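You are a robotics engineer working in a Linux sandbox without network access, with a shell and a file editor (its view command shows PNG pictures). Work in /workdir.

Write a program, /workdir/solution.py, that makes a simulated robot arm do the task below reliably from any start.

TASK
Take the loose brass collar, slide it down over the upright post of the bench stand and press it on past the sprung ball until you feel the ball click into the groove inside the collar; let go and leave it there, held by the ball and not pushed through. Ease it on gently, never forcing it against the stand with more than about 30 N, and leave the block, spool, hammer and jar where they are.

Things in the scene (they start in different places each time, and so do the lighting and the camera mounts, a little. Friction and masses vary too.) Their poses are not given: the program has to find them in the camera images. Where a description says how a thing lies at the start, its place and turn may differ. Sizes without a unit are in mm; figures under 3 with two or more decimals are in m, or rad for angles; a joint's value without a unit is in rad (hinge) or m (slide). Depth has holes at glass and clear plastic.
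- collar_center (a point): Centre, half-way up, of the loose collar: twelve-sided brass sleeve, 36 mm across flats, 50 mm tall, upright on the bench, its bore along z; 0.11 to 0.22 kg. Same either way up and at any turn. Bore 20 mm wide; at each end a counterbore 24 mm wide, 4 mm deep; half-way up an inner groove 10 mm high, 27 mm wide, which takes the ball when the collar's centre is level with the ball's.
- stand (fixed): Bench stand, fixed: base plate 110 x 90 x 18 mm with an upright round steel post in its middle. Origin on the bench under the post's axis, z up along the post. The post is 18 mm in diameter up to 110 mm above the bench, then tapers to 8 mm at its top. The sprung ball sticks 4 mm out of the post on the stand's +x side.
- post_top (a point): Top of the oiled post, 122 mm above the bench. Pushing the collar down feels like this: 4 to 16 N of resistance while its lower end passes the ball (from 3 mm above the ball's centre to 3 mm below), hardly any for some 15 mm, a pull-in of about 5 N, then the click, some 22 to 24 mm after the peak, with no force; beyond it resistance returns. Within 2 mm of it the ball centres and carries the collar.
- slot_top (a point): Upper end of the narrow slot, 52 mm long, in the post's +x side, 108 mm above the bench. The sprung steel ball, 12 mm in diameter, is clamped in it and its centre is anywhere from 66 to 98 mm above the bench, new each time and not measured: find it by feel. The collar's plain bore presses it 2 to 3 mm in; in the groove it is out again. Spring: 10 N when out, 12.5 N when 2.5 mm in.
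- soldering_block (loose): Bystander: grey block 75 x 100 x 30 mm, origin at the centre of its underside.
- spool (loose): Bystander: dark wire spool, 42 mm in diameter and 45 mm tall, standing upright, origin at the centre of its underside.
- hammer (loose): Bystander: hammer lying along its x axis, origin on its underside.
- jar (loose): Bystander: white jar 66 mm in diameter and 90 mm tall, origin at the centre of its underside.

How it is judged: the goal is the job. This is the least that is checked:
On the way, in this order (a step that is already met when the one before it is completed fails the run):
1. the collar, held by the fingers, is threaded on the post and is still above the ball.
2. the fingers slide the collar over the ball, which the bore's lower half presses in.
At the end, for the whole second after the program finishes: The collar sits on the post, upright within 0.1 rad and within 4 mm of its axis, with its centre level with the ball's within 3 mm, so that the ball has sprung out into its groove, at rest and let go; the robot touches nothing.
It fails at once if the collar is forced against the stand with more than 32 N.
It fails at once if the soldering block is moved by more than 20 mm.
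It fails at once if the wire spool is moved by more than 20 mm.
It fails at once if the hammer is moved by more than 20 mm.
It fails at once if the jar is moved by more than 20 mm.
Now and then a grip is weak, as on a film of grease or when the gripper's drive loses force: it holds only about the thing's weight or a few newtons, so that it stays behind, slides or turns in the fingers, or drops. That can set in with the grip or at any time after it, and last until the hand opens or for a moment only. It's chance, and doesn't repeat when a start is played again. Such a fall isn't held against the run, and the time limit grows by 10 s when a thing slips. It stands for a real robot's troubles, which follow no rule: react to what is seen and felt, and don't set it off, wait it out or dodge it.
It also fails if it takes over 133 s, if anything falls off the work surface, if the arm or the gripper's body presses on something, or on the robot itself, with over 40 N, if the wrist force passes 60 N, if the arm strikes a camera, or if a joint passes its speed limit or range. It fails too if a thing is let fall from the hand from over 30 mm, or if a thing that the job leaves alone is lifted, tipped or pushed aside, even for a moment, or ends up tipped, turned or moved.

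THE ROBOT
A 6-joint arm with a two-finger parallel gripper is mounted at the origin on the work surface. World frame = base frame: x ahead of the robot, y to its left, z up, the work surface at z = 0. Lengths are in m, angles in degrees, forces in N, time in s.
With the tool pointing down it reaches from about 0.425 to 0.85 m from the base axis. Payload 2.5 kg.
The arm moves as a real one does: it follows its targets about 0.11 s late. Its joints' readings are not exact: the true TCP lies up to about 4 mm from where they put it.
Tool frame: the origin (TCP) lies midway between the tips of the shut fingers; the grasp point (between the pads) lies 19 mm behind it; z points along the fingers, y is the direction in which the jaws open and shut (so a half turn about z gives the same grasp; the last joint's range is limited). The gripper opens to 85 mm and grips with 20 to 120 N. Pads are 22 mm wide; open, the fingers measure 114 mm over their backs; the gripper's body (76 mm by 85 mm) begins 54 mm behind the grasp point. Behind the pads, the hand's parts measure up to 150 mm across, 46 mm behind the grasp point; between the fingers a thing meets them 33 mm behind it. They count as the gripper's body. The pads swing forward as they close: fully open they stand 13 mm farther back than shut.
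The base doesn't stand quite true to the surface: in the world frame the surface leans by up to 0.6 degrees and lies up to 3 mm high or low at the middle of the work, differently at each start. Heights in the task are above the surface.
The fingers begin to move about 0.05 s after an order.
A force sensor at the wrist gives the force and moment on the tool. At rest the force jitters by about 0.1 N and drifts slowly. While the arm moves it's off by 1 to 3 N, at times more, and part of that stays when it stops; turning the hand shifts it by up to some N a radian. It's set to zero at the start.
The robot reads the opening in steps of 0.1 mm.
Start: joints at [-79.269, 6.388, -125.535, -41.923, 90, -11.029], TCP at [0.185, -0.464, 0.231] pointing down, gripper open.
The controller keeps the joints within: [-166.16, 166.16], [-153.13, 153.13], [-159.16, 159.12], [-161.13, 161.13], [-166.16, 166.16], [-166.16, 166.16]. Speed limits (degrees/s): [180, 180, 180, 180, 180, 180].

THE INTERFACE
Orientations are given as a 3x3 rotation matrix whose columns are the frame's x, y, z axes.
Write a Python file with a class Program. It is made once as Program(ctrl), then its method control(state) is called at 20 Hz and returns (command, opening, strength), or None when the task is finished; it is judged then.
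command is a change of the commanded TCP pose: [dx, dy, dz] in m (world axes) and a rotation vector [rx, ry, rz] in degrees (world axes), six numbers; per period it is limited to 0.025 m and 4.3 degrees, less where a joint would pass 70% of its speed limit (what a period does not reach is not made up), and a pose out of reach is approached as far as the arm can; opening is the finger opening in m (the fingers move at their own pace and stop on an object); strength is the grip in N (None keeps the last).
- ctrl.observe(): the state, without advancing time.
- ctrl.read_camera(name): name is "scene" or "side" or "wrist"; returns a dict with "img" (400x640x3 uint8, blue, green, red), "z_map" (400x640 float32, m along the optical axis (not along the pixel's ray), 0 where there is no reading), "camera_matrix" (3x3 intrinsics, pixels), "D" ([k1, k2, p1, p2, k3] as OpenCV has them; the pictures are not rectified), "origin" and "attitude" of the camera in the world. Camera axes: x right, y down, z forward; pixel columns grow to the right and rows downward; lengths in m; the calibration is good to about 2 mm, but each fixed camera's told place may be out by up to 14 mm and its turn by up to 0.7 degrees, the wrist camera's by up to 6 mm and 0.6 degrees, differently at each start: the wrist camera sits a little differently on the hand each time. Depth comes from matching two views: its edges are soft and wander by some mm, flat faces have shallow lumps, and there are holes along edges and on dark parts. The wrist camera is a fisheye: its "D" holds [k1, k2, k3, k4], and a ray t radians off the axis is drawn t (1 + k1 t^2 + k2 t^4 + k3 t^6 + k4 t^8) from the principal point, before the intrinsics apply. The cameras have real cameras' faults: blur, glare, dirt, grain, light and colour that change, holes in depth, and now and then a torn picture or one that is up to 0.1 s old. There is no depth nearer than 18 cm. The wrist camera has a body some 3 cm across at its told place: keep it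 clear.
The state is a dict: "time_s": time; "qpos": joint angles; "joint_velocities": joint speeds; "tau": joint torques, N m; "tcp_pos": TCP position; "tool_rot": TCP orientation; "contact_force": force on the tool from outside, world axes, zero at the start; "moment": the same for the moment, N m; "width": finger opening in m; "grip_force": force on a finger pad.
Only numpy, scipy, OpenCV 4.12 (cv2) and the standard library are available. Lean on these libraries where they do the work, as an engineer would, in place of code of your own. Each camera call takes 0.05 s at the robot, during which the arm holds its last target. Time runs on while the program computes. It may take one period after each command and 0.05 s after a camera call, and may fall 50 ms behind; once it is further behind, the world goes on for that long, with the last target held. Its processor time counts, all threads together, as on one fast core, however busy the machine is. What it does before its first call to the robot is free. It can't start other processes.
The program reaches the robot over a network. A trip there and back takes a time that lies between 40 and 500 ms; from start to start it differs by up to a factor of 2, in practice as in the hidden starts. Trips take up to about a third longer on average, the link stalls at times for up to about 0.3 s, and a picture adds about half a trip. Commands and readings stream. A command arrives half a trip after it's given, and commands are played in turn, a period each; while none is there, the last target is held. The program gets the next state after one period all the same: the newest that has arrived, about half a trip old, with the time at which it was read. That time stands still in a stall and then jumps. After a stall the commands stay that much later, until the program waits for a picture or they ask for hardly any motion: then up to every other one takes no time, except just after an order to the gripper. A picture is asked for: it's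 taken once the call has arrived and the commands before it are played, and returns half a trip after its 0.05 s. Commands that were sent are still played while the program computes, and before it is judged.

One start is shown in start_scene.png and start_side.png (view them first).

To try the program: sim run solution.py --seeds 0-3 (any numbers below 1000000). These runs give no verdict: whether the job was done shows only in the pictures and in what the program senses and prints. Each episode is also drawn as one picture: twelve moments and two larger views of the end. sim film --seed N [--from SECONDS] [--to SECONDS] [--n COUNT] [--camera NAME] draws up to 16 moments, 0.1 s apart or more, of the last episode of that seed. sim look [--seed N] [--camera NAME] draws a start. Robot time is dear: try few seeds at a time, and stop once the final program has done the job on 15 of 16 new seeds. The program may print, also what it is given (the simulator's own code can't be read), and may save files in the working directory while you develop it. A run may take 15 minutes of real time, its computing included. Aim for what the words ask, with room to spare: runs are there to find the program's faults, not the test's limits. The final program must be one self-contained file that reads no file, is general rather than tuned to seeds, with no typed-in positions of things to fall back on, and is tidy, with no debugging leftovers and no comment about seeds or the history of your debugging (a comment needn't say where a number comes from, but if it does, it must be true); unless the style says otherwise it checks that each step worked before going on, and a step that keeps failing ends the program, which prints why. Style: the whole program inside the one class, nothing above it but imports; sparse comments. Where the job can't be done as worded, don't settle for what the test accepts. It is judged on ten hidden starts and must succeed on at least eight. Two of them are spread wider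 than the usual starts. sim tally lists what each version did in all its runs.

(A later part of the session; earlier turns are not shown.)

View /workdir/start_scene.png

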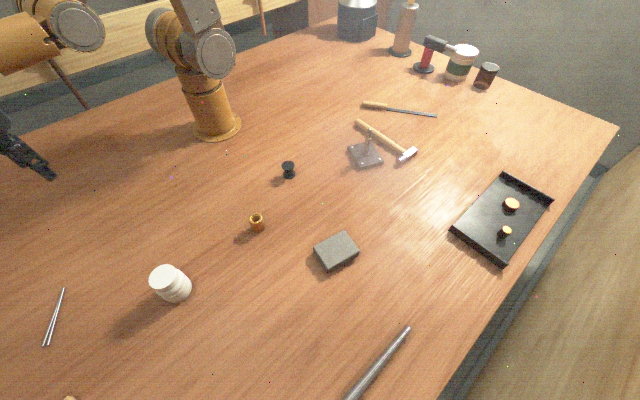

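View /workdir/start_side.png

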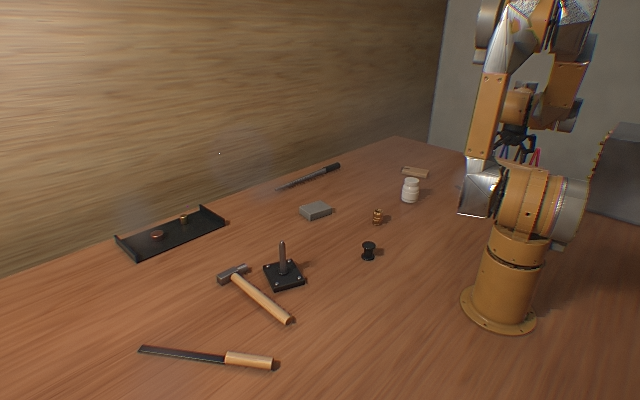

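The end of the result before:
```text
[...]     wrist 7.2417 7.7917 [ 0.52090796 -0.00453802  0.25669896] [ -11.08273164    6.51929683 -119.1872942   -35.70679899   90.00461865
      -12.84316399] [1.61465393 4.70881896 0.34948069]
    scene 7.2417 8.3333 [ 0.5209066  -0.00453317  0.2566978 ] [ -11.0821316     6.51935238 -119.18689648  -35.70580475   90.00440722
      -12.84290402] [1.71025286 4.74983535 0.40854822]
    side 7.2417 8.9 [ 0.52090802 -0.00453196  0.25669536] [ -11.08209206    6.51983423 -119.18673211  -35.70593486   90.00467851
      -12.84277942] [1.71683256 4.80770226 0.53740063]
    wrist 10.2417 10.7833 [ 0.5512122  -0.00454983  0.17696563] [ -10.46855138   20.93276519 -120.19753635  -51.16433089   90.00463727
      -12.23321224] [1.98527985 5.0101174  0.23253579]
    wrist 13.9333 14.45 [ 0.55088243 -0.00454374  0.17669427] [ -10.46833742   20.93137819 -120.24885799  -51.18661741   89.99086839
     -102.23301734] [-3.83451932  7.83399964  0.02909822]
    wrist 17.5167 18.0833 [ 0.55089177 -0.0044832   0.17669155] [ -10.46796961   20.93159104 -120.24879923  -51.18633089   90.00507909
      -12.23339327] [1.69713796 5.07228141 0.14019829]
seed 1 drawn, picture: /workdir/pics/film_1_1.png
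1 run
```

```bash
cd /workdir; cat > v.py <<'E'
import pickle,numpy as np,cv2
np.set_printoptions(precision=4,suppress=True,linewidth=200)
from scipy.spatial.transform import Rotation as Ro
pics,log=pickle.load(open('data/p0.pkl','rb'))
for i,(s,p) in enumerate(log):
    if i%3==0: print(i,round(s['time_s'],3),(s['tcp_pos']-p)*1000,s['tool_rot'][:,2],s['contact_force'],s['width'])
ims=[]
for n,c,o in pics:
    if n=='wrist':
        z=c['z_map']; print(o['tool_rot'].T@(c['origin']-o['tcp_pos']))
        ims.append(np.hstack([c['img'],cv2.applyColorMap(np.clip((z-0.15)/0.35*255,0,255).astype(np.uint8),cv2.COLORMAP_TURBO)]))
cv2.imwrite('o.png',np.vstack(ims[2:]))
E
python3 v.py
```

View /workdir/o.png

View /workdir/pics/film_1_1.png

```text
0 0.0 [0. 0. 0.] [-0.0031  0.0164 -0.9999] [0. 0. 0.] 0.085436
3 1.533 [-4.0414 -3.2502 -0.3173] [-0.0031  0.0163 -0.9999] [-0.0383  0.3064  0.4517] 0.085436
6 1.767 [-15.3779 -12.1987  -1.4146] [-0.0031  0.0163 -0.9999] [0.0899 0.3092 0.3516] 0.085436
9 1.933 [-32.5062 -25.7983  -3.0181] [-0.0032  0.0162 -0.9999] [-0.0215  0.0705 -0.0917] 0.08494
12 2.017 [-51.9737 -42.565   -3.3035] [-0.0026  0.0125 -0.9999] [-0.4957  0.098  -0.5525] 0.08494
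15 2.242 [-60.3672 -52.5789   0.1641] [-0.0002  0.0012 -1.    ] [1.5604 1.2428 0.0091] 0.08494
18 2.358 [-76.7875 -66.1096  -0.792 ] [ 0.     -0.0005 -1.    ] [0.0511 0.3088 0.6218] 0.08494
21 2.533 [-81.1859 -69.5579  -1.0573] [ 0.0001 -0.0007 -1.    ] [-0.3654  1.1127  0.2761] 0.08494
24 2.675 [-86.4103 -73.6822  -1.5368] [ 0.0002 -0.0007 -1.    ] [1.1967 0.7259 1.1565] 0.08494
27 2.833 [-84.5284 -71.7927  -1.5633] [ 0.0002 -0.0004 -1.    ] [1.1201 0.9451 0.915 ] 0.08494
30 2.95 [-87.0938 -72.8124  -2.6302] [-0.0008  0.0014 -1.    ] [-0.3091  0.73    0.5131] 0.08494
33 3.117 [-75.6018 -64.0609  -0.2375] [ 0.0008 -0.0011 -1.    ] [2.4048 1.3775 0.7991] 0.08494
36 3.225 [-71.1126 -60.3569   0.2487] [ 0.0008 -0.001  -1.    ] [ 2.5705  2.5047 -0.7947] 0.08494
39 3.433 [-45.2546 -39.7172   2.6033] [ 0.0007 -0.0007 -1.    ] [2.4854 2.2279 0.8975] 0.08494
42 3.55 [-30.6135 -28.0365   3.9232] [ 0.0006 -0.0005 -1.    ] [ 1.6866  3.3275 -0.4278] 0.08494
45 3.7 [-13.7567 -14.8672   5.4405] [ 0.0004 -0.0003 -1.    ] [ 1.8699  2.8387 -0.8004] 0.08494
48 3.883 [-1.5831 -5.992   6.4019] [ 0.0001  0.0001 -1.    ] [1.9832 3.1137 0.2594] 0.08494
51 4.042 [ 0.5784 -4.5785  6.5443] [-0.0002  0.0002 -1.    ] [1.4706 3.2295 0.0766] 0.08494
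54 4.158 [ 0.6543 -4.6472  6.6318] [-0.0001  0.0001 -1.    ] [1.5413 3.169  0.0217] 0.08494
57 4.267 [ 0.7096 -4.7022  6.6848] [-0.  0. -1.] [ 1.5349  3.0937 -0.0421] 0.08494
60 4.992 [ -0.8254 -10.7319   6.6982] [-0. -0. -1.] [ 1.3643  2.9148 -0.0542] 0.08494
63 5.142 [ -5.553  -27.6242   6.7025] [-0. -0. -1.] [1.447  2.9445 0.018 ] 0.08494
66 5.292 [-12.1892 -52.0511   6.6928] [-0.0001 -0.0001 -1.    ] [1.1252 2.3557 0.0552] 0.08494
69 5.45 [-18.6414 -75.2046   6.0547] [-0.0014  0.0009 -1.    ] [ 1.854   2.4237 -0.2037] 0.08494
72 5.583 [-24.1302 -93.2146   6.0069] [-0.0019  0.0016 -1.    ] [ 2.2668  3.7243 -0.2342] 0.08494
75 5.725 [ -27.9238 -107.2908    6.4696] [-0.001   0.0006 -1.    ] [ 1.642   3.6108 -0.0963] 0.08494
78 5.85 [ -30.3928 -115.9664    6.517 ] [-0.001   0.0006 -1.    ] [ 1.6182  3.0503 -0.1867] 0.08494
81 6.033 [ -29.9712 -114.8164    6.6306] [-0.0006  0.0003 -1.    ] [1.6254 2.3138 1.288 ] 0.08494
84 6.2 [-26.189  -99.8965   6.6352] [-0.0006  0.0004 -1.    ] [1.0765 4.8963 0.6807] 0.08494
87 6.35 [-20.7064 -79.2983   7.1053] [ 0.0006 -0.0001 -1.    ] [ 1.0106  4.3537 -0.3097] 0.08494
90 6.475 [-14.0845 -56.2862   7.3244] [ 0.0015 -0.0003 -1.    ] [ 2.5268  4.3392 -0.817 ] 0.08494
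93 6.633 [ -6.2582 -29.1431   7.5687] [ 0.0027 -0.0005 -1.    ] [2.1811 4.8221 0.3543] 0.08494
96 6.767 [ -1.8318 -13.1939   7.209 ] [ 0.0016 -0.0001 -1.    ] [1.6885 4.9912 0.559 ] 0.08494
99 6.925 [ 0.5907 -5.1022  6.8101] [ 0.0005  0.0001 -1.    ] [1.7182 5.3975 0.0255] 0.08494
102 7.092 [ 0.8259 -4.7958  6.759 ] [ 0.0003  0.     -1.    ] [2.0713 4.741  0.2925] 0.08494
105 7.242 [ 0.8694 -4.8011  6.7523] [ 0.0002  0.0001 -1.    ] [1.9282 4.7095 0.2017] 0.08494
108 9.0 [-4.5729 -4.5287 21.2979] [-0.      0.0001 -1.    ] [1.6984 4.7277 0.5053] 0.08494
111 9.183 [-16.1299  -4.531   52.1381] [ 0.      0.0001 -1.    ] [1.7387 4.7274 0.4367] 0.08494
114 9.333 [-25.9202  -4.492   79.0735] [ 0.0002 -0.     -1.    ] [0.8574 4.7841 1.0231] 0.08494
117 9.483 [-20.6535  -4.7253  71.1639] [ 0.0051 -0.0009 -1.    ] [1.2347 5.0819 0.7329] 0.08494
120 9.625 [-11.1467  -4.6719  40.66  ] [-0.0009  0.0004 -1.    ] [2.6723 4.2153 0.7892] 0.08494
123 9.775 [-4.2606 -4.57   24.7029] [ 0.0018 -0.0002 -1.    ] [1.8774 4.568  3.7512] 0.08494
126 9.958 [-0.6192 -4.4893  4.9496] [-0.0067  0.0013 -1.    ] [ 1.7025  4.4431 -1.0326] 0.08494
129 10.092 [ 1.0209 -4.5066  6.3501] [-0.0008  0.0002 -1.    ] [2.1717 4.873  0.556 ] 0.08494
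132 10.242 [ 0.9872 -4.5304  6.3908] [-0.0007  0.0002 -1.    ] [1.9454 4.6803 0.2135] 0.08494
135 10.992 [ 0.9848 -4.521   6.7656] [ 0.0001  0.     -1.    ] [2.0409 4.9031 0.1122] 0.08494
138 11.133 [ 0.9337 -4.5558  6.7329] [-0.     -0.0002 -1.    ] [1.959  4.9759 0.1139] 0.08494
141 11.192 [ 0.9175 -4.5471  6.7157] [-0.     -0.0002 -1.    ] [1.982  4.9826 0.101 ] 0.08494
144 11.425 [ 0.9639 -4.5627  6.7574] [ 0.0002 -0.0002 -1.    ] [ 1.7122  4.7939 -0.2024] 0.054932
147 11.55 [ 0.984  -4.562   6.7777] [ 0.0003 -0.0002 -1.    ] [1.4621 5.1423 0.4647] 0.036704
150 11.708 [ 0.9882 -4.564   6.7815] [ 0.0003 -0.0002 -1.    ] [ 1.3211  4.8267 -0.1652] 0.03596
153 11.858 [ 0.994  -4.5658  6.7897] [ 0.0003 -0.0002 -1.    ] [0.9762 5.6458 0.5123] 0.03596
156 12.042 [ 0.9909 -4.5632  6.7874] [ 0.0003 -0.0002 -1.    ] [1.4053 6.2359 0.2076] 0.03596
159 12.133 [ 1.0022 -4.5672  6.8028] [ 0.0003 -0.0002 -1.    ] [ 0.8706  6.6168 -0.1914] 0.03596
162 12.325 [ 0.998  -4.5668  6.7961] [ 0.0003 -0.0002 -1.    ] [ 0.6267  6.4249 -0.2038] 0.03596
165 12.458 [ 0.9983 -4.5653  6.7948] [ 0.0003 -0.0002 -1.    ] [-0.2402  7.7082  0.7576] 0.03596
168 12.608 [ 1.0027 -4.5673  6.8024] [ 0.0003 -0.0002 -1.    ] [-0.9971  7.8777  0.4479] 0.03596
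171 12.775 [ 0.9974 -4.5658  6.7951] [ 0.0003 -0.0002 -1.    ] [-1.7712  7.4553  0.6015] 0.03596
174 12.933 [ 1.0002 -4.5645  6.8002] [ 0.0003 -0.0002 -1.    ] [-1.5142  8.2557  0.7471] 0.03596
177 13.075 [ 0.9982 -4.5678  6.7939] [ 0.0003 -0.0002 -1.    ] [-2.8562  8.3717  0.0967] 0.03596
180 13.217 [ 1.0007 -4.567   6.8013] [ 0.0003 -0.0002 -1.    ] [-2.5026  7.6776  0.7737] 0.03596
183 13.375 [ 1.0002 -4.564   6.7979] [ 0.0003 -0.0002 -1.    ] [-3.2714  8.0169  0.2653] 0.03596
186 13.533 [ 0.9997 -4.564   6.7982] [ 0.0003 -0.0002 -1.    ] [-3.5993  7.7592  0.0668] 0.03596
189 13.642 [ 0.9996 -4.5651  6.7998] [ 0.0003 -0.0002 -1.    ] [-3.6281  7.6082 -0.1711] 0.03596
192 13.833 [ 0.9984 -4.5657  6.7964] [ 0.0003 -0.0002 -1.    ] [-3.509   7.7318 -0.1777] 0.03596
195 14.5 [ 0.876  -4.5441  6.6855] [ 0.0001 -0.0002 -1.    ] [-3.7403  7.896  -0.0972] 0.03596
198 14.633 [ 0.8768 -4.5459  6.686 ] [ 0.0001 -0.0002 -1.    ] [-3.6051  7.7377 -0.0578] 0.03596
201 14.8 [ 0.8789 -4.5442  6.6891] [ 0.0001 -0.0002 -1.    ] [-3.7173  7.9275 -0.0275] 0.03596
204 14.967 [ 0.8776 -4.5384  6.6831] [ 0.0001 -0.0002 -1.    ] [-3.7392  7.4777  0.28  ] 0.017732
207 15.1 [ 0.8728 -4.5421  6.6785] [ 0.     -0.0002 -1.    ] [-3.7904  6.8986  0.5475] 0.000248
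210 15.225 [ 0.883  -4.5481  6.6943] [ 0.0001 -0.0002 -1.    ] [-3.4758  7.811  -0.5618] 0.0
213 15.317 [ 0.8813 -4.5445  6.6905] [ 0.0001 -0.0002 -1.    ] [-2.9425  8.0334 -0.552 ] 0.0
216 15.533 [ 0.8831 -4.5437  6.6921] [ 0.0001 -0.0002 -1.    ] [-2.7986  8.3247  0.0716] 0.0
219 15.708 [ 0.879  -4.5465  6.6878] [ 0.0001 -0.0002 -1.    ] [-2.3455  7.7332 -0.3312] 0.0
222 15.867 [ 0.8832 -4.5434  6.6916] [ 0.0001 -0.0002 -1.    ] [-1.7189  7.1258  0.3342] 0.0
225 16.0 [ 0.8815 -4.5465  6.6895] [ 0.0001 -0.0002 -1.    ] [-0.3722  6.6937  0.5986] 0.0
228 16.142 [ 0.8799 -4.5441  6.691 ] [ 0.0001 -0.0002 -1.    ] [-0.8553  6.9069 -0.1335] 0.0
231 16.275 [ 0.8827 -4.5435  6.6928] [ 0.0001 -0.0002 -1.    ] [ 0.5932  7.8034 -0.0412] 0.0
234 16.392 [ 0.8809 -4.5415  6.6902] [ 0.0001 -0.0002 -1.    ] [0.8676 7.0654 0.0754] 0.0
237 16.567 [ 0.8816 -4.5451  6.6915] [ 0.0001 -0.0002 -1.    ] [ 0.472   5.9733 -0.3177] 0.0
240 16.733 [ 0.8825 -4.5459  6.6929] [ 0.0001 -0.0002 -1.    ] [1.4458 6.1374 0.0898] 0.0
243 16.842 [ 0.8815 -4.5478  6.6902] [ 0.0001 -0.0002 -1.    ] [ 1.9308  5.8031 -0.1981] 0.0
246 16.992 [ 0.8816 -4.5465  6.6909] [ 0.0001 -0.0002 -1.    ] [1.2326 4.9461 0.6118] 0.0
249 17.208 [ 0.8807 -4.5457  6.6892] [ 0.0001 -0.0002 -1.    ] [1.4618 5.5402 0.0297] 0.0
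252 17.358 [ 0.8822 -4.5442  6.6923] [ 0.0001 -0.0002 -1.    ] [1.7432 5.0025 0.1138] 0.0
255 17.5 [ 0.8808 -4.5447  6.6908] [ 0.0001 -0.0002 -1.    ] [1.7256 5.064  0.0732] 0.0
[ 0.0669 -0.0194 -0.1419]
[ 0.0669 -0.0194 -0.1419]
[ 0.0669 -0.0194 -0.1419]
[ 0.0669 -0.0194 -0.1419]
[ 0.0669 -0.0194 -0.1419]
[ 0.0669 -0.0194 -0.1419]
```

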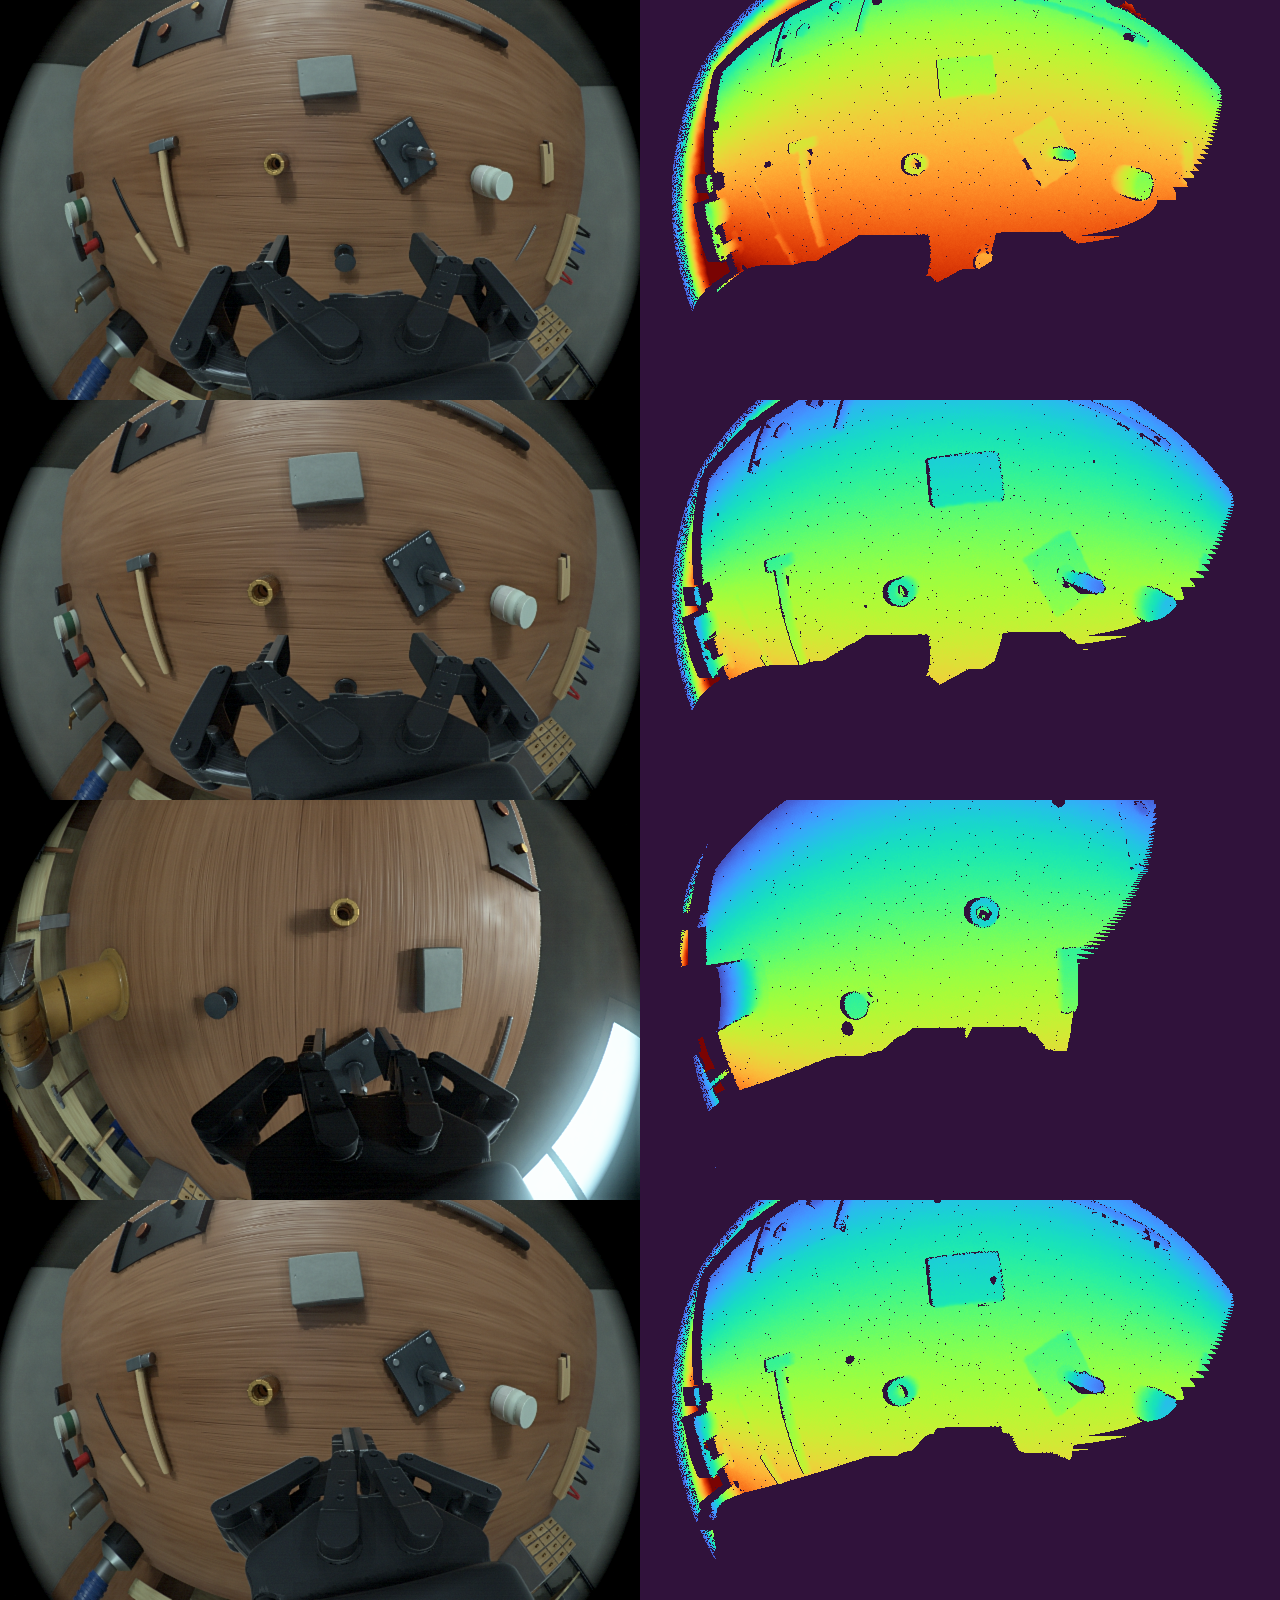

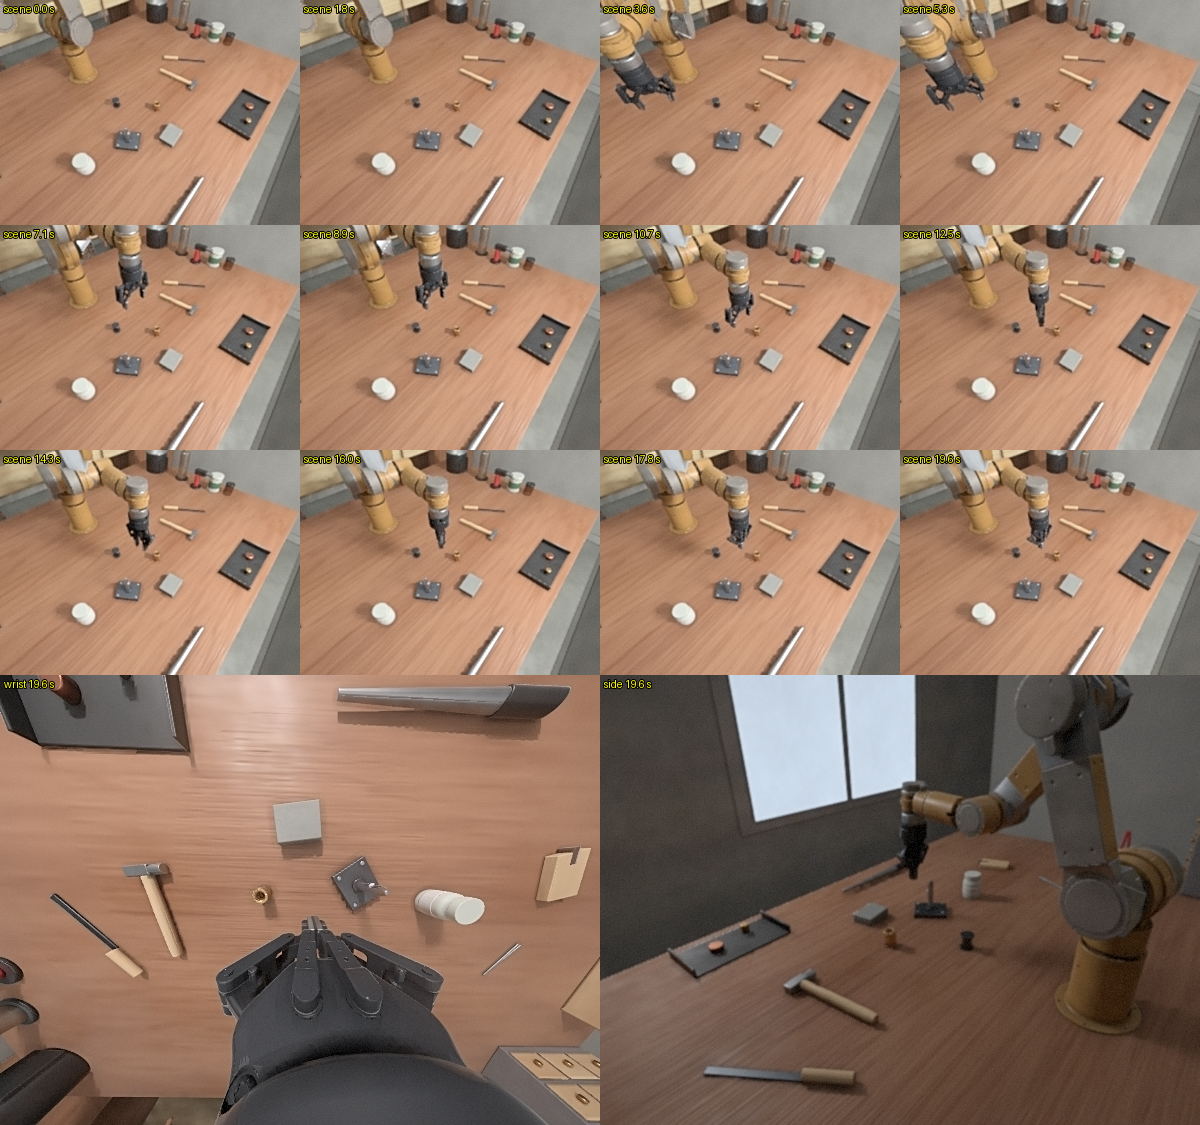

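```bash
cd /workdir; cat > u.py <<'E'
import pickle,numpy as np,cv2
np.set_printoptions(precision=4,suppress=True,linewidth=200)
def rays(c,fish):
    u,v=np.meshgrid(np.arange(640.),np.arange(400.)); K=c['camera_matrix']; D=np.array(c['D'])
    px=np.stack([u,v],-1).reshape(-1,1,2)
    if fish: n=cv2.fisheye.undistortPoints(px,K,D[:4])
    else: n=cv2.undistortPoints(px,K,D)
    return np.concatenate([n.reshape(400,640,2),np.ones((400,640,1))],-1)
def cloud(c,fish):
    return (rays(c,fish)*c['z_map'][...,None])@c['attitude'].T+c['origin']
def plane(P,ok):
    Q=P[ok&(np.abs(P[...,2])<0.04)&(P[...,0]>0.3)&(P[...,0]<0.85)&(np.abs(P[...,1])<0.35)][::5]
    A=np.c_[Q[:,:2],np.ones(len(Q))]; k=np.ones(len(Q),bool)
    for t in (0.01,0.005,0.003,0.002,0.002):
        w=np.linalg.lstsq(A[k],Q[k,2],rcond=None)[0]; r=Q[:,2]-A@w; k=np.abs(r)<t
    return w,r[k].std()
E
cat > v.py <<'E'
from u import *
pics,log=pickle.load(open('data/p0.pkl','rb'))
rows=[]
for n,c,o in pics:
    P=cloud(c,n=='wrist'); ok=c['z_map']>0; w,sd=plane(P,ok); h=P[...,2]-P[...,:2]@w[:2]-w[2]
    print(n,w,w@[0.6,0,1],sd)
    row=[]
    for xy,lo,hi in(((0.6,0.08),0.042,0.06),((0.6,-0.14),0.105,0.13)):
        m=ok&(np.linalg.norm(P[...,:2]-xy,axis=-1)<0.07)&(h>lo)&(h<hi)
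        if m.sum()<3: print('none'); row.append(np.zeros((300,600,3),np.uint8)); continue
        print('   ',m.sum(),P[m].mean(0),np.percentile(h[m],[10,50,90]))
        v,u=np.nonzero(m); v=int(np.clip(v.mean(),30,370));u=int(u.mean()); r=30
        hh=cv2.applyColorMap(np.clip(h/(hi)*255,0,255).astype(np.uint8),cv2.COLORMAP_TURBO); hh[~ok]=0
        row.append(cv2.resize(np.hstack([c['img'][v-r:v+r,u-r:u+r],hh[v-r:v+r,u-r:u+r]]),(600,300),interpolation=cv2.INTER_NEAREST))
    rows.append(np.hstack(row))
cv2.imwrite('o.png',np.vstack([rows[i] for i in (0,1,4,7,8)]))
E
python3 v.py
```

View /workdir/o.png

```text
scene [-0.006   0.0057 -0.0005] -0.004144801784071935 0.001069400893137569
    69 [0.561  0.1024 0.0424] [0.0426 0.0458 0.0488]
    39 [ 0.5947 -0.1422  0.1082] [0.1072 0.1133 0.1185]
side [-0.013 -0.005 -0.002] -0.00984502894405709 0.0011226860855645265
    9 [0.5512 0.097  0.0333] [0.0423 0.0428 0.0442]
none
wrist [-0.0079  0.0084  0.0079] 0.003190320667681595 0.0008265125440048906
none
    35 [ 0.5834 -0.1332  0.1149] [0.1073 0.1125 0.1178]
wrist [-0.0145  0.0072  0.0083] -0.0004332848926588608 0.0008725823426391228
    114 [0.553  0.1085 0.048 ] [0.0435 0.0473 0.0498]
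    100 [ 0.58   -0.1329  0.1147] [0.1086 0.1164 0.1224]
wrist [-0.0176  0.0036  0.0084] -0.0021899369565463005 0.0008875416684380182
    186 [0.5515 0.1056 0.047 ] [0.0445 0.0485 0.0502]
    98 [ 0.5796 -0.1278  0.1119] [0.107  0.1142 0.1211]
scene [-0.0064  0.0064 -0.0003] -0.004078466956024199 0.0010650990871265654
    70 [0.5606 0.1005 0.0426] [0.0432 0.046  0.0481]
    41 [ 0.5936 -0.1417  0.1074] [0.1062 0.1126 0.1181]
side [-0.0119 -0.0041 -0.0027] -0.009860566244773267 0.0011006091696021832
    43 [0.5515 0.0966 0.0349] [0.0431 0.0446 0.046 ]
none
wrist [-0.0174  0.0035  0.0088] -0.0016842173496016775 0.0007882886430587675
    347 [0.5525 0.1065 0.0477] [0.0446 0.0489 0.0506]
    157 [ 0.5804 -0.128   0.1121] [0.1075 0.114  0.1207]
wrist [-0.0176 -0.0023  0.0088] -0.001734572429052169 0.000800285586309627
    364 [0.5494 0.1009 0.0471] [0.0445 0.0488 0.0503]
none
wrist [-0.0174  0.0035  0.0088] -0.0016832645104325038 0.0007882401227486803
    339 [0.5523 0.1064 0.0478] [0.0446 0.049  0.0505]
    160 [ 0.5804 -0.128   0.1117] [0.1068 0.1133 0.1206]
```

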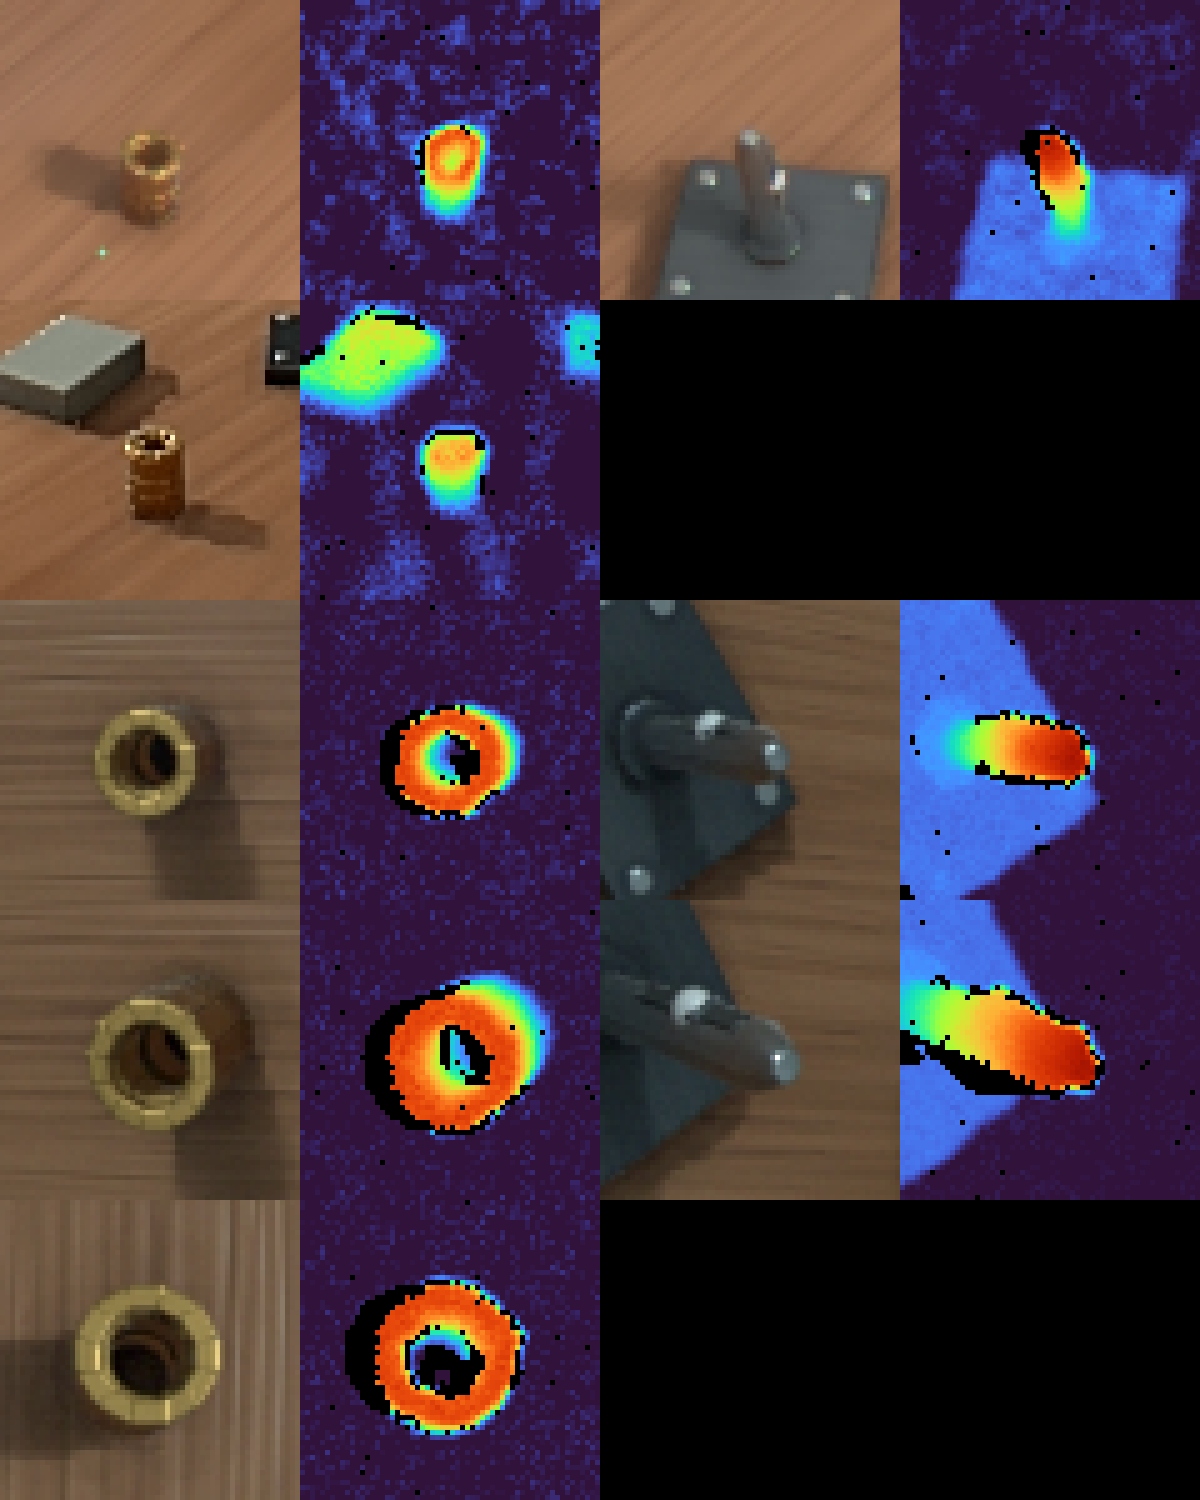

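```bash
cd /workdir; cat > solution.py <<'E'
import cv2
import numpy as np
from scipy import ndimage, optimize
from scipy.spatial.transform import Rotation


class Program:
    DT = 0.05
    COLLAR_H, COLLAR_R, MOUTH_R = 0.050, 0.018, 0.012
    POST_H, PLATE_H, PLATE_HALF = 0.122, 0.018, (0.055, 0.045)
    PAD_REACH = 0.019
    OPEN, GRIP = 0.085, 100.0

    class Stop(Exception):
        pass

    def __init__(self, ctrl):
        self.ctrl = ctrl
        self.state = ctrl.observe()
        self.pos = np.array(self.state["tcp_pos"], float)
        self.rot = np.array(self.state["tool_rot"], float)
        self.opening, self.strength = self.OPEN, self.GRIP
        self.up = np.array([0.0, 0.0, 1.0])
        self.mount_turn, self.mount_shift = np.eye(3), np.zeros(3)
        self.rays = None
        self.steps = self.job()

    def control(self, state):
        self.state = state
        try:
            return next(self.steps, None)
        except self.Stop as why:
            print("Stopped:", why)
            return None

    # Motion

    def step(self, shift=(0, 0, 0), turn=(0, 0, 0)):
        self.pos = self.pos + shift
        self.rot = Rotation.from_rotvec(turn, degrees=True).as_matrix() @ self.rot
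        return np.r_[shift, turn].astype(float), self.opening, self.strength

    def wait(self, seconds):
        for _ in range(round(seconds / self.DT)):
            yield self.step()

    def settle(self, within=0.001):
        calm = 0
        for _ in range(50):
            yield self.step()
            s = self.state
            turn = Rotation.from_matrix(self.rot @ s["tool_rot"].T).magnitude()
            there = np.linalg.norm(s["tcp_pos"] - self.pos) < within and turn < 10 * within
            calm = calm + 1 if there and np.abs(s["joint_velocities"]).max() < 0.6 else 0
            if calm >= 3:
                return

    def move(self, pos, rot=None, speed=0.3):
        shift = pos - self.pos
        turn = np.zeros(3) if rot is None else Rotation.from_matrix(rot @ self.rot.T).as_rotvec(degrees=True)
        length = np.linalg.norm(shift)
        seconds = max(1.6 * length / speed, 1.6 * np.linalg.norm(turn) / 80, 3.0 * np.sqrt(length), 0.2)
        for part in np.diff(0.5 - 0.5 * np.cos(np.linspace(0, np.pi, int(seconds / self.DT) + 2))):
            yield self.step(shift * part, turn * part)

    def facing(self, place, yaw):
        heading = np.arctan2(place[1], place[0]) + np.radians(yaw - 12)
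        y = np.cross(-self.up, [np.cos(heading), np.sin(heading), 0])
        y /= np.linalg.norm(y)
        return np.column_stack([np.cross(y, -self.up), y, -self.up])

    def force_at_rest(self, count=8):
        readings = []
        for _ in range(count):
            yield self.step()
            readings.append(self.state["contact_force"])
        return np.mean(readings, axis=0)

    # Vision

    def look(self):
        shot = self.ctrl.read_camera("wrist")
        self.state = self.ctrl.observe()
        return self.view(shot, self.state["tcp_pos"], self.state["tool_rot"])

    def view(self, shot, tcp, tool):
        K, D = np.array(shot["camera_matrix"], float), np.array(shot["D"], float)[:4]
        depth = shot["z_map"]
        if self.rays is None:
            pixels = np.indices(depth.shape, float)[::-1].reshape(2, -1).T.copy()
            flat = cv2.fisheye.undistortPoints(pixels[:, None], K, D)[:, 0]
            self.rays = np.c_[flat, np.ones(len(flat))].reshape(*depth.shape, 3)
        origin = shot["origin"] + tool @ self.mount_shift
        axes = tool @ self.mount_turn @ tool.T @ shot["attitude"]
        valid = (depth > 0) & (np.abs(self.rays).max(axis=2) < 3)
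        points = (self.rays[valid] * depth[valid, None]) @ axes.T + origin
        reach = np.hypot(points[:, 0], points[:, 1])
        keep = (reach > 0.3) & (reach < 0.95) & (np.abs(points[:, 2] - 0.06) < 0.12)
        points = points[keep]
        normal, level = self.fit_bench(points, tcp)
        return dict(shot=shot, tcp=tcp, tool=tool, K=K, D=D, origin=origin, axes=axes, normal=normal, level=level,
                    image=shot["img"].astype(np.float32), points=points, colours=shot["img"][valid][keep],
                    heights=points @ normal - level)

    def fit_bench(self, points, near):
        points = points[::7]
        points = points[(np.abs(points[:, 2]) < 0.025) & (np.linalg.norm(points[:, :2] - near[:2], axis=1) < 0.3)]
        if len(points) < 300:
            return self.up, 0.0
        design = np.c_[points[:, :2], np.ones(len(points))]
        fit = np.array([0, 0, np.median(points[:, 2])])
        for band in (0.008, 0.005, 0.003, 0.002, 0.002):
            inside = np.abs(design @ fit - points[:, 2]) < band
            fit = np.linalg.lstsq(design[inside], points[inside, 2], rcond=None)[0]
        normal = np.array([-fit[0], -fit[1], 1]) / np.linalg.norm([fit[0], fit[1], 1])
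        return normal, fit[2] * normal[2]

    @staticmethod
    def at_height(view, point, height):
        return point + view["normal"] * (height + view["level"] - point @ view["normal"])

    @staticmethod
    def sample(view, image, points):
        local = (points.reshape(-1, 3) - view["origin"]) @ view["axes"]
        pixels = cv2.fisheye.distortPoints((local[:, :2] / local[:, 2:])[:, None], view["K"], view["D"])[:, 0]
        return ndimage.map_coordinates(image, pixels.T[::-1], order=1, mode="nearest").reshape(points.shape[:-1])

    @staticmethod
    def plane_axes(normal):
        x = np.cross([0, 1, 0], normal)
        x /= np.linalg.norm(x)
        return np.array([x, np.cross(normal, x)])

    @staticmethod
    def clusters(points, chosen, cell=0.004):
        index = np.flatnonzero(chosen)
        if len(index) == 0:
            return []
        cells = ((points[index, :2] - points[index, :2].min(axis=0)) / cell).astype(int)
        grid = np.zeros(cells.max(axis=0) + 1, bool)
        grid[tuple(cells.T)] = True
        labels = ndimage.label(grid, np.ones((3, 3)))[0][tuple(cells.T)]
        return [index[labels == k] for k in np.flatnonzero(np.bincount(labels) >= 15)]

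    def find_post(self, view):
        points, heights = view["points"], view["heights"]
        best, best_share = None, 0.5
        for group in self.clusters(points, (heights > 0.095) & (heights < 0.15)):
            if np.ptp(points[group, :2], axis=0).max() > 0.05 or not 0.108 < heights[group].max() < 0.135:
                continue
            centre = np.median(points[group], axis=0)
            around = np.abs(np.linalg.norm(points[:, :2] - centre[:2], axis=1) - 0.032) < 0.008
            share = np.mean(np.abs(heights[around] - self.PLATE_H) < 0.006) if around.any() else 0
            if share > best_share:
                best, best_share = self.at_height(view, centre, 0), share
        return best

    def find_collar(self, view):
        points, heights = view["points"], view["heights"]
        best, best_brass = None, 0.25
        for group in self.clusters(points, heights > 0.036):
            top = np.percentile(heights[group], 90)
            size = np.ptp(points[group, :2], axis=0)
            if abs(top - self.COLLAR_H) > 0.008 or size.max() > 0.06 or size.min() < 0.022:
                continue
            group = group[heights[group] > top - 0.006]
            blue, green, red = view["colours"][group].mean(axis=0)
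            brass = (min(red, green) - blue) / (green + 10)
            if brass > best_brass:
                best, best_brass = self.at_height(view, points[group].mean(axis=0), self.COLLAR_H), brass
        return best

    def fit_plate(self, view, foot):
        plane = self.plane_axes(view["normal"])
        flat = (view["points"] - foot) @ plane.T
        chosen = (np.linalg.norm(flat, axis=1) < 0.085) & (np.abs(view["heights"] - self.PLATE_H) < 0.006)
        groups = self.clusters(view["points"], chosen)
        if not groups:
            return None
        centre, size, angle = cv2.minAreaRect(flat[max(groups, key=len)].astype(np.float32))
        angle = np.radians(angle + (90 if size[0] < size[1] else 0))
        return foot + np.array(centre) @ plane

    def fit_ring(self, view, guess, axis, span=0.006):
        plane = self.plane_axes(axis)
        angles = np.linspace(0, 2 * np.pi, 48, endpoint=False)
        spokes = np.c_[np.cos(angles), np.sin(angles)] @ plane
        image = np.log(view["image"][..., 1] + 10)
        radii = np.array([-0.0012, 0.0012, -0.0012, 0.0012]) + np.repeat([self.MOUTH_R, self.COLLAR_R + 0.0003], 2)
        for pitch, count in ((0.001, round(span / 0.001)), (0.0002, 5)):
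            offsets = (np.indices((2 * count + 1,) * 2).reshape(2, -1).T - count) * pitch
            centres = guess + offsets @ plane
            v = self.sample(view, image, centres[:, None, None] + radii[:, None, None] * spokes)
            score = np.tanh(3 * (v[:, 1] - v[:, 0])).mean(axis=1) + np.tanh(3 * (v[:, 2] - v[:, 3])).mean(axis=1)
            guess = centres[score.argmax()]
        return guess, score.max()

    def calibrate(self, views):
        design = np.vstack([np.c_[np.eye(2), -v["tool"][:2, :2]] for v in views])
        lean = np.linalg.lstsq(design, np.concatenate([v["normal"][:2] for v in views]), rcond=None)[0]
        self.mount_turn = Rotation.from_rotvec([-lean[3], lean[2], 0]).as_matrix()
        views = [self.view(v["shot"], v["tcp"], v["tool"]) for v in views]
        print('normals', [v['normal'] for v in views])
        feet = [self.fit_plate(v, self.find_post(v)) for v in views]
        fit = np.linalg.lstsq(design, np.concatenate([f[:2] for f in feet]), rcond=None)[0]
        self.mount_shift = np.r_[fit[2:], 0]
        print('feet', feet, fit, lean)
        self.up = views[0]["normal"] + views[1]["normal"]
        self.up /= np.linalg.norm(self.up)
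        return np.r_[fit[:2], np.mean([f[2] for f in feet])]

    def job(self):
        survey = np.array([0.48, 0.0, 0.26])
        yield from self.move(survey, self.facing(survey, 10), speed=0.45)
        yield from self.settle(0.015)
        self.pos, self.rot = np.array(self.state["tcp_pos"]), np.array(self.state["tool_rot"])
        view = self.look()
        foot, collar = self.find_post(view), self.find_collar(view)
        print(foot, collar)
        views = []
        for yaw in (-85, 0, 85):
            yield from self.move(foot + self.up * 0.2, self.facing(foot, yaw))
            yield from self.settle()
            views.append(self.look())
        foot = self.calibrate(views[::2])
        yield from self.move(collar + self.up * 0.13, self.facing(collar, 0))
        yield from self.settle()
        view = self.look()
        c0 = self.find_collar(view)
        collar, score = self.fit_ring(view, c0, view['normal'])
        print('collar', c0, collar, score)
        self.opening = 0.065
        yield from self.move(collar + self.up * 0.05)
        yield from self.settle()
        view = self.look()
        print('collar', self.fit_ring(view, collar, self.up))
        yield from self.move(collar - self.up * self.PAD_REACH, speed=0.1)
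        yield from self.settle()
        view = self.look()
        print('collar', self.fit_ring(view, collar, self.up))
        self.opening = 0.0
        yield from self.wait(1.2)
        view = self.look()
        print('collar', self.fit_ring(view, collar, self.up), self.state['width'], self.state['grip_force'])
        yield from self.move(self.pos + self.up * 0.135)
        top = foot + self.up * (self.POST_H + self.COLLAR_H - self.PAD_REACH)
        yield from self.move(top + self.up * 0.012, self.facing(foot, 0))
        yield from self.settle()
        view = self.look()
        held, score = self.fit_ring(view, view['tcp'] + self.up * self.PAD_REACH, self.up)
        print('held', held - view['tcp'], score)
        yield from self.move(top - self.up * 0.002 - (held - view['tcp'] - self.up * self.PAD_REACH))
        yield from self.settle()
        tare = yield from self.force_at_rest()
        self.mark = (self.state['time_s'], tare, top)
        peak = None
        for i in range(900):
            f = self.state['contact_force'] - tare
            depth = (top - self.state['tcp_pos']) @ self.up
            lead = (self.state['tcp_pos'] - self.pos) @ self.up
            side = f - self.up * (f @ self.up)
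            n = np.linalg.norm(side)
            v = side / max(n, 1e-6) * min(max(n - 1.5, 0) * 0.0001, 0.001)
            if lead < 0.002 and n < 12:
                v = v - self.up * 0.003
            if f[2] > 4 and peak is None and depth > 0.018:
                peak = depth
            if f[2] > 22 or depth > 0.088 or (peak and depth > peak + 0.02 and f[2] > 4):
                break
            yield self.step(v * self.DT)
        print('end', depth, peak, f)
        yield from self.move(top - self.up * (depth - 0.0015) + (self.pos - top) - self.up * ((self.pos - top) @ self.up))
        yield from self.wait(1)
        self.look()
        self.opening = 0.06
        yield from self.wait(1.2)
        self.look()
        yield from self.move(foot + self.up * 0.2)
        yield from self.settle()
        self.look()
E
cat > devtail.py <<'E'

import pickle as _pk, os as _os, traceback as _tb
np.set_printoptions(precision=4, suppress=True, linewidth=200)
_Base = Program
class Program(_Base):
    def __init__(self, ctrl):
        self._log=[]; self._pics=[]
        n=0
        while True:
            try:
                _os.close(_os.open('data/r%03d.pkl'%n,_os.O_CREAT|_os.O_EXCL)); break
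            except FileExistsError: n+=1
        self._name='data/r%03d.pkl'%n; print(self._name)
        super().__init__(ctrl)
    def look(self):
        v=super().look(); self._pics.append((v['shot'],dict(self.state))); return v
    def control(self, state):
        try: out=super().control(state)
        except Exception: print(_tb.format_exc()); out=None
        self._log.append((dict(state), self.pos.copy(), self.opening))
        if out is None:
            _pk.dump(dict(pics=self._pics,log=self._log,mark=getattr(self,'mark',None),up=self.up,turn=self.mount_turn,shift=self.mount_shift),open(self._name,'wb'))
        return out
E
cat > v.py <<'E'
from u import *
from solution import Program
pics,log=pickle.load(open('data/p0.pkl','rb'))
class C:
    def observe(s): return log[0][0]
P=Program(C())
for n,c,o in pics:
    if n!='wrist': continue
    v=P.view(c,o['tcp_pos'],o['tool_rot']); f=P.find_post(v); k=P.find_collar(v)
    print(v['normal'],f,k, f is not None and P.fit_plate(v,f), k is not None and P.fit_ring(v,k,v['normal']))
E
python3 v.py
```

```text
[ 0.0079 -0.0092  0.9999] [ 0.5822 -0.1333  0.0023] None [ 0.5861 -0.1279  0.0023] False
[ 0.0144 -0.0071  0.9999] [ 0.5777 -0.1331 -0.0011] [0.5514 0.11   0.051 ] [ 0.5804 -0.1281 -0.0011] (array([0.5524, 0.1108, 0.051 ]), np.float32(1.0994911))
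[ 0.0175 -0.0036  0.9998] [ 0.5776 -0.1261 -0.0022] [0.5491 0.1076 0.0491] [ 0.5781 -0.1325 -0.0023] (array([0.5491, 0.1084, 0.0491]), np.float32(1.658885))
[ 0.0174 -0.0033  0.9998] [ 0.579  -0.1263 -0.0017] [0.5503 0.1078 0.0496] [ 0.5774 -0.1324 -0.0017] (array([0.5497, 0.1078, 0.0496]), np.float32(1.6842825))
[0.0175 0.0023 0.9998] None [0.5472 0.1014 0.049 ] False (array([0.548 , 0.1012, 0.049 ]), np.float32(1.7934885))
[ 0.0174 -0.0034  0.9998] [ 0.579  -0.1259 -0.0018] [0.5501 0.1078 0.0495] [ 0.5776 -0.1321 -0.0018] (array([0.5499, 0.1078, 0.0495]), np.float32(1.6607842))
```

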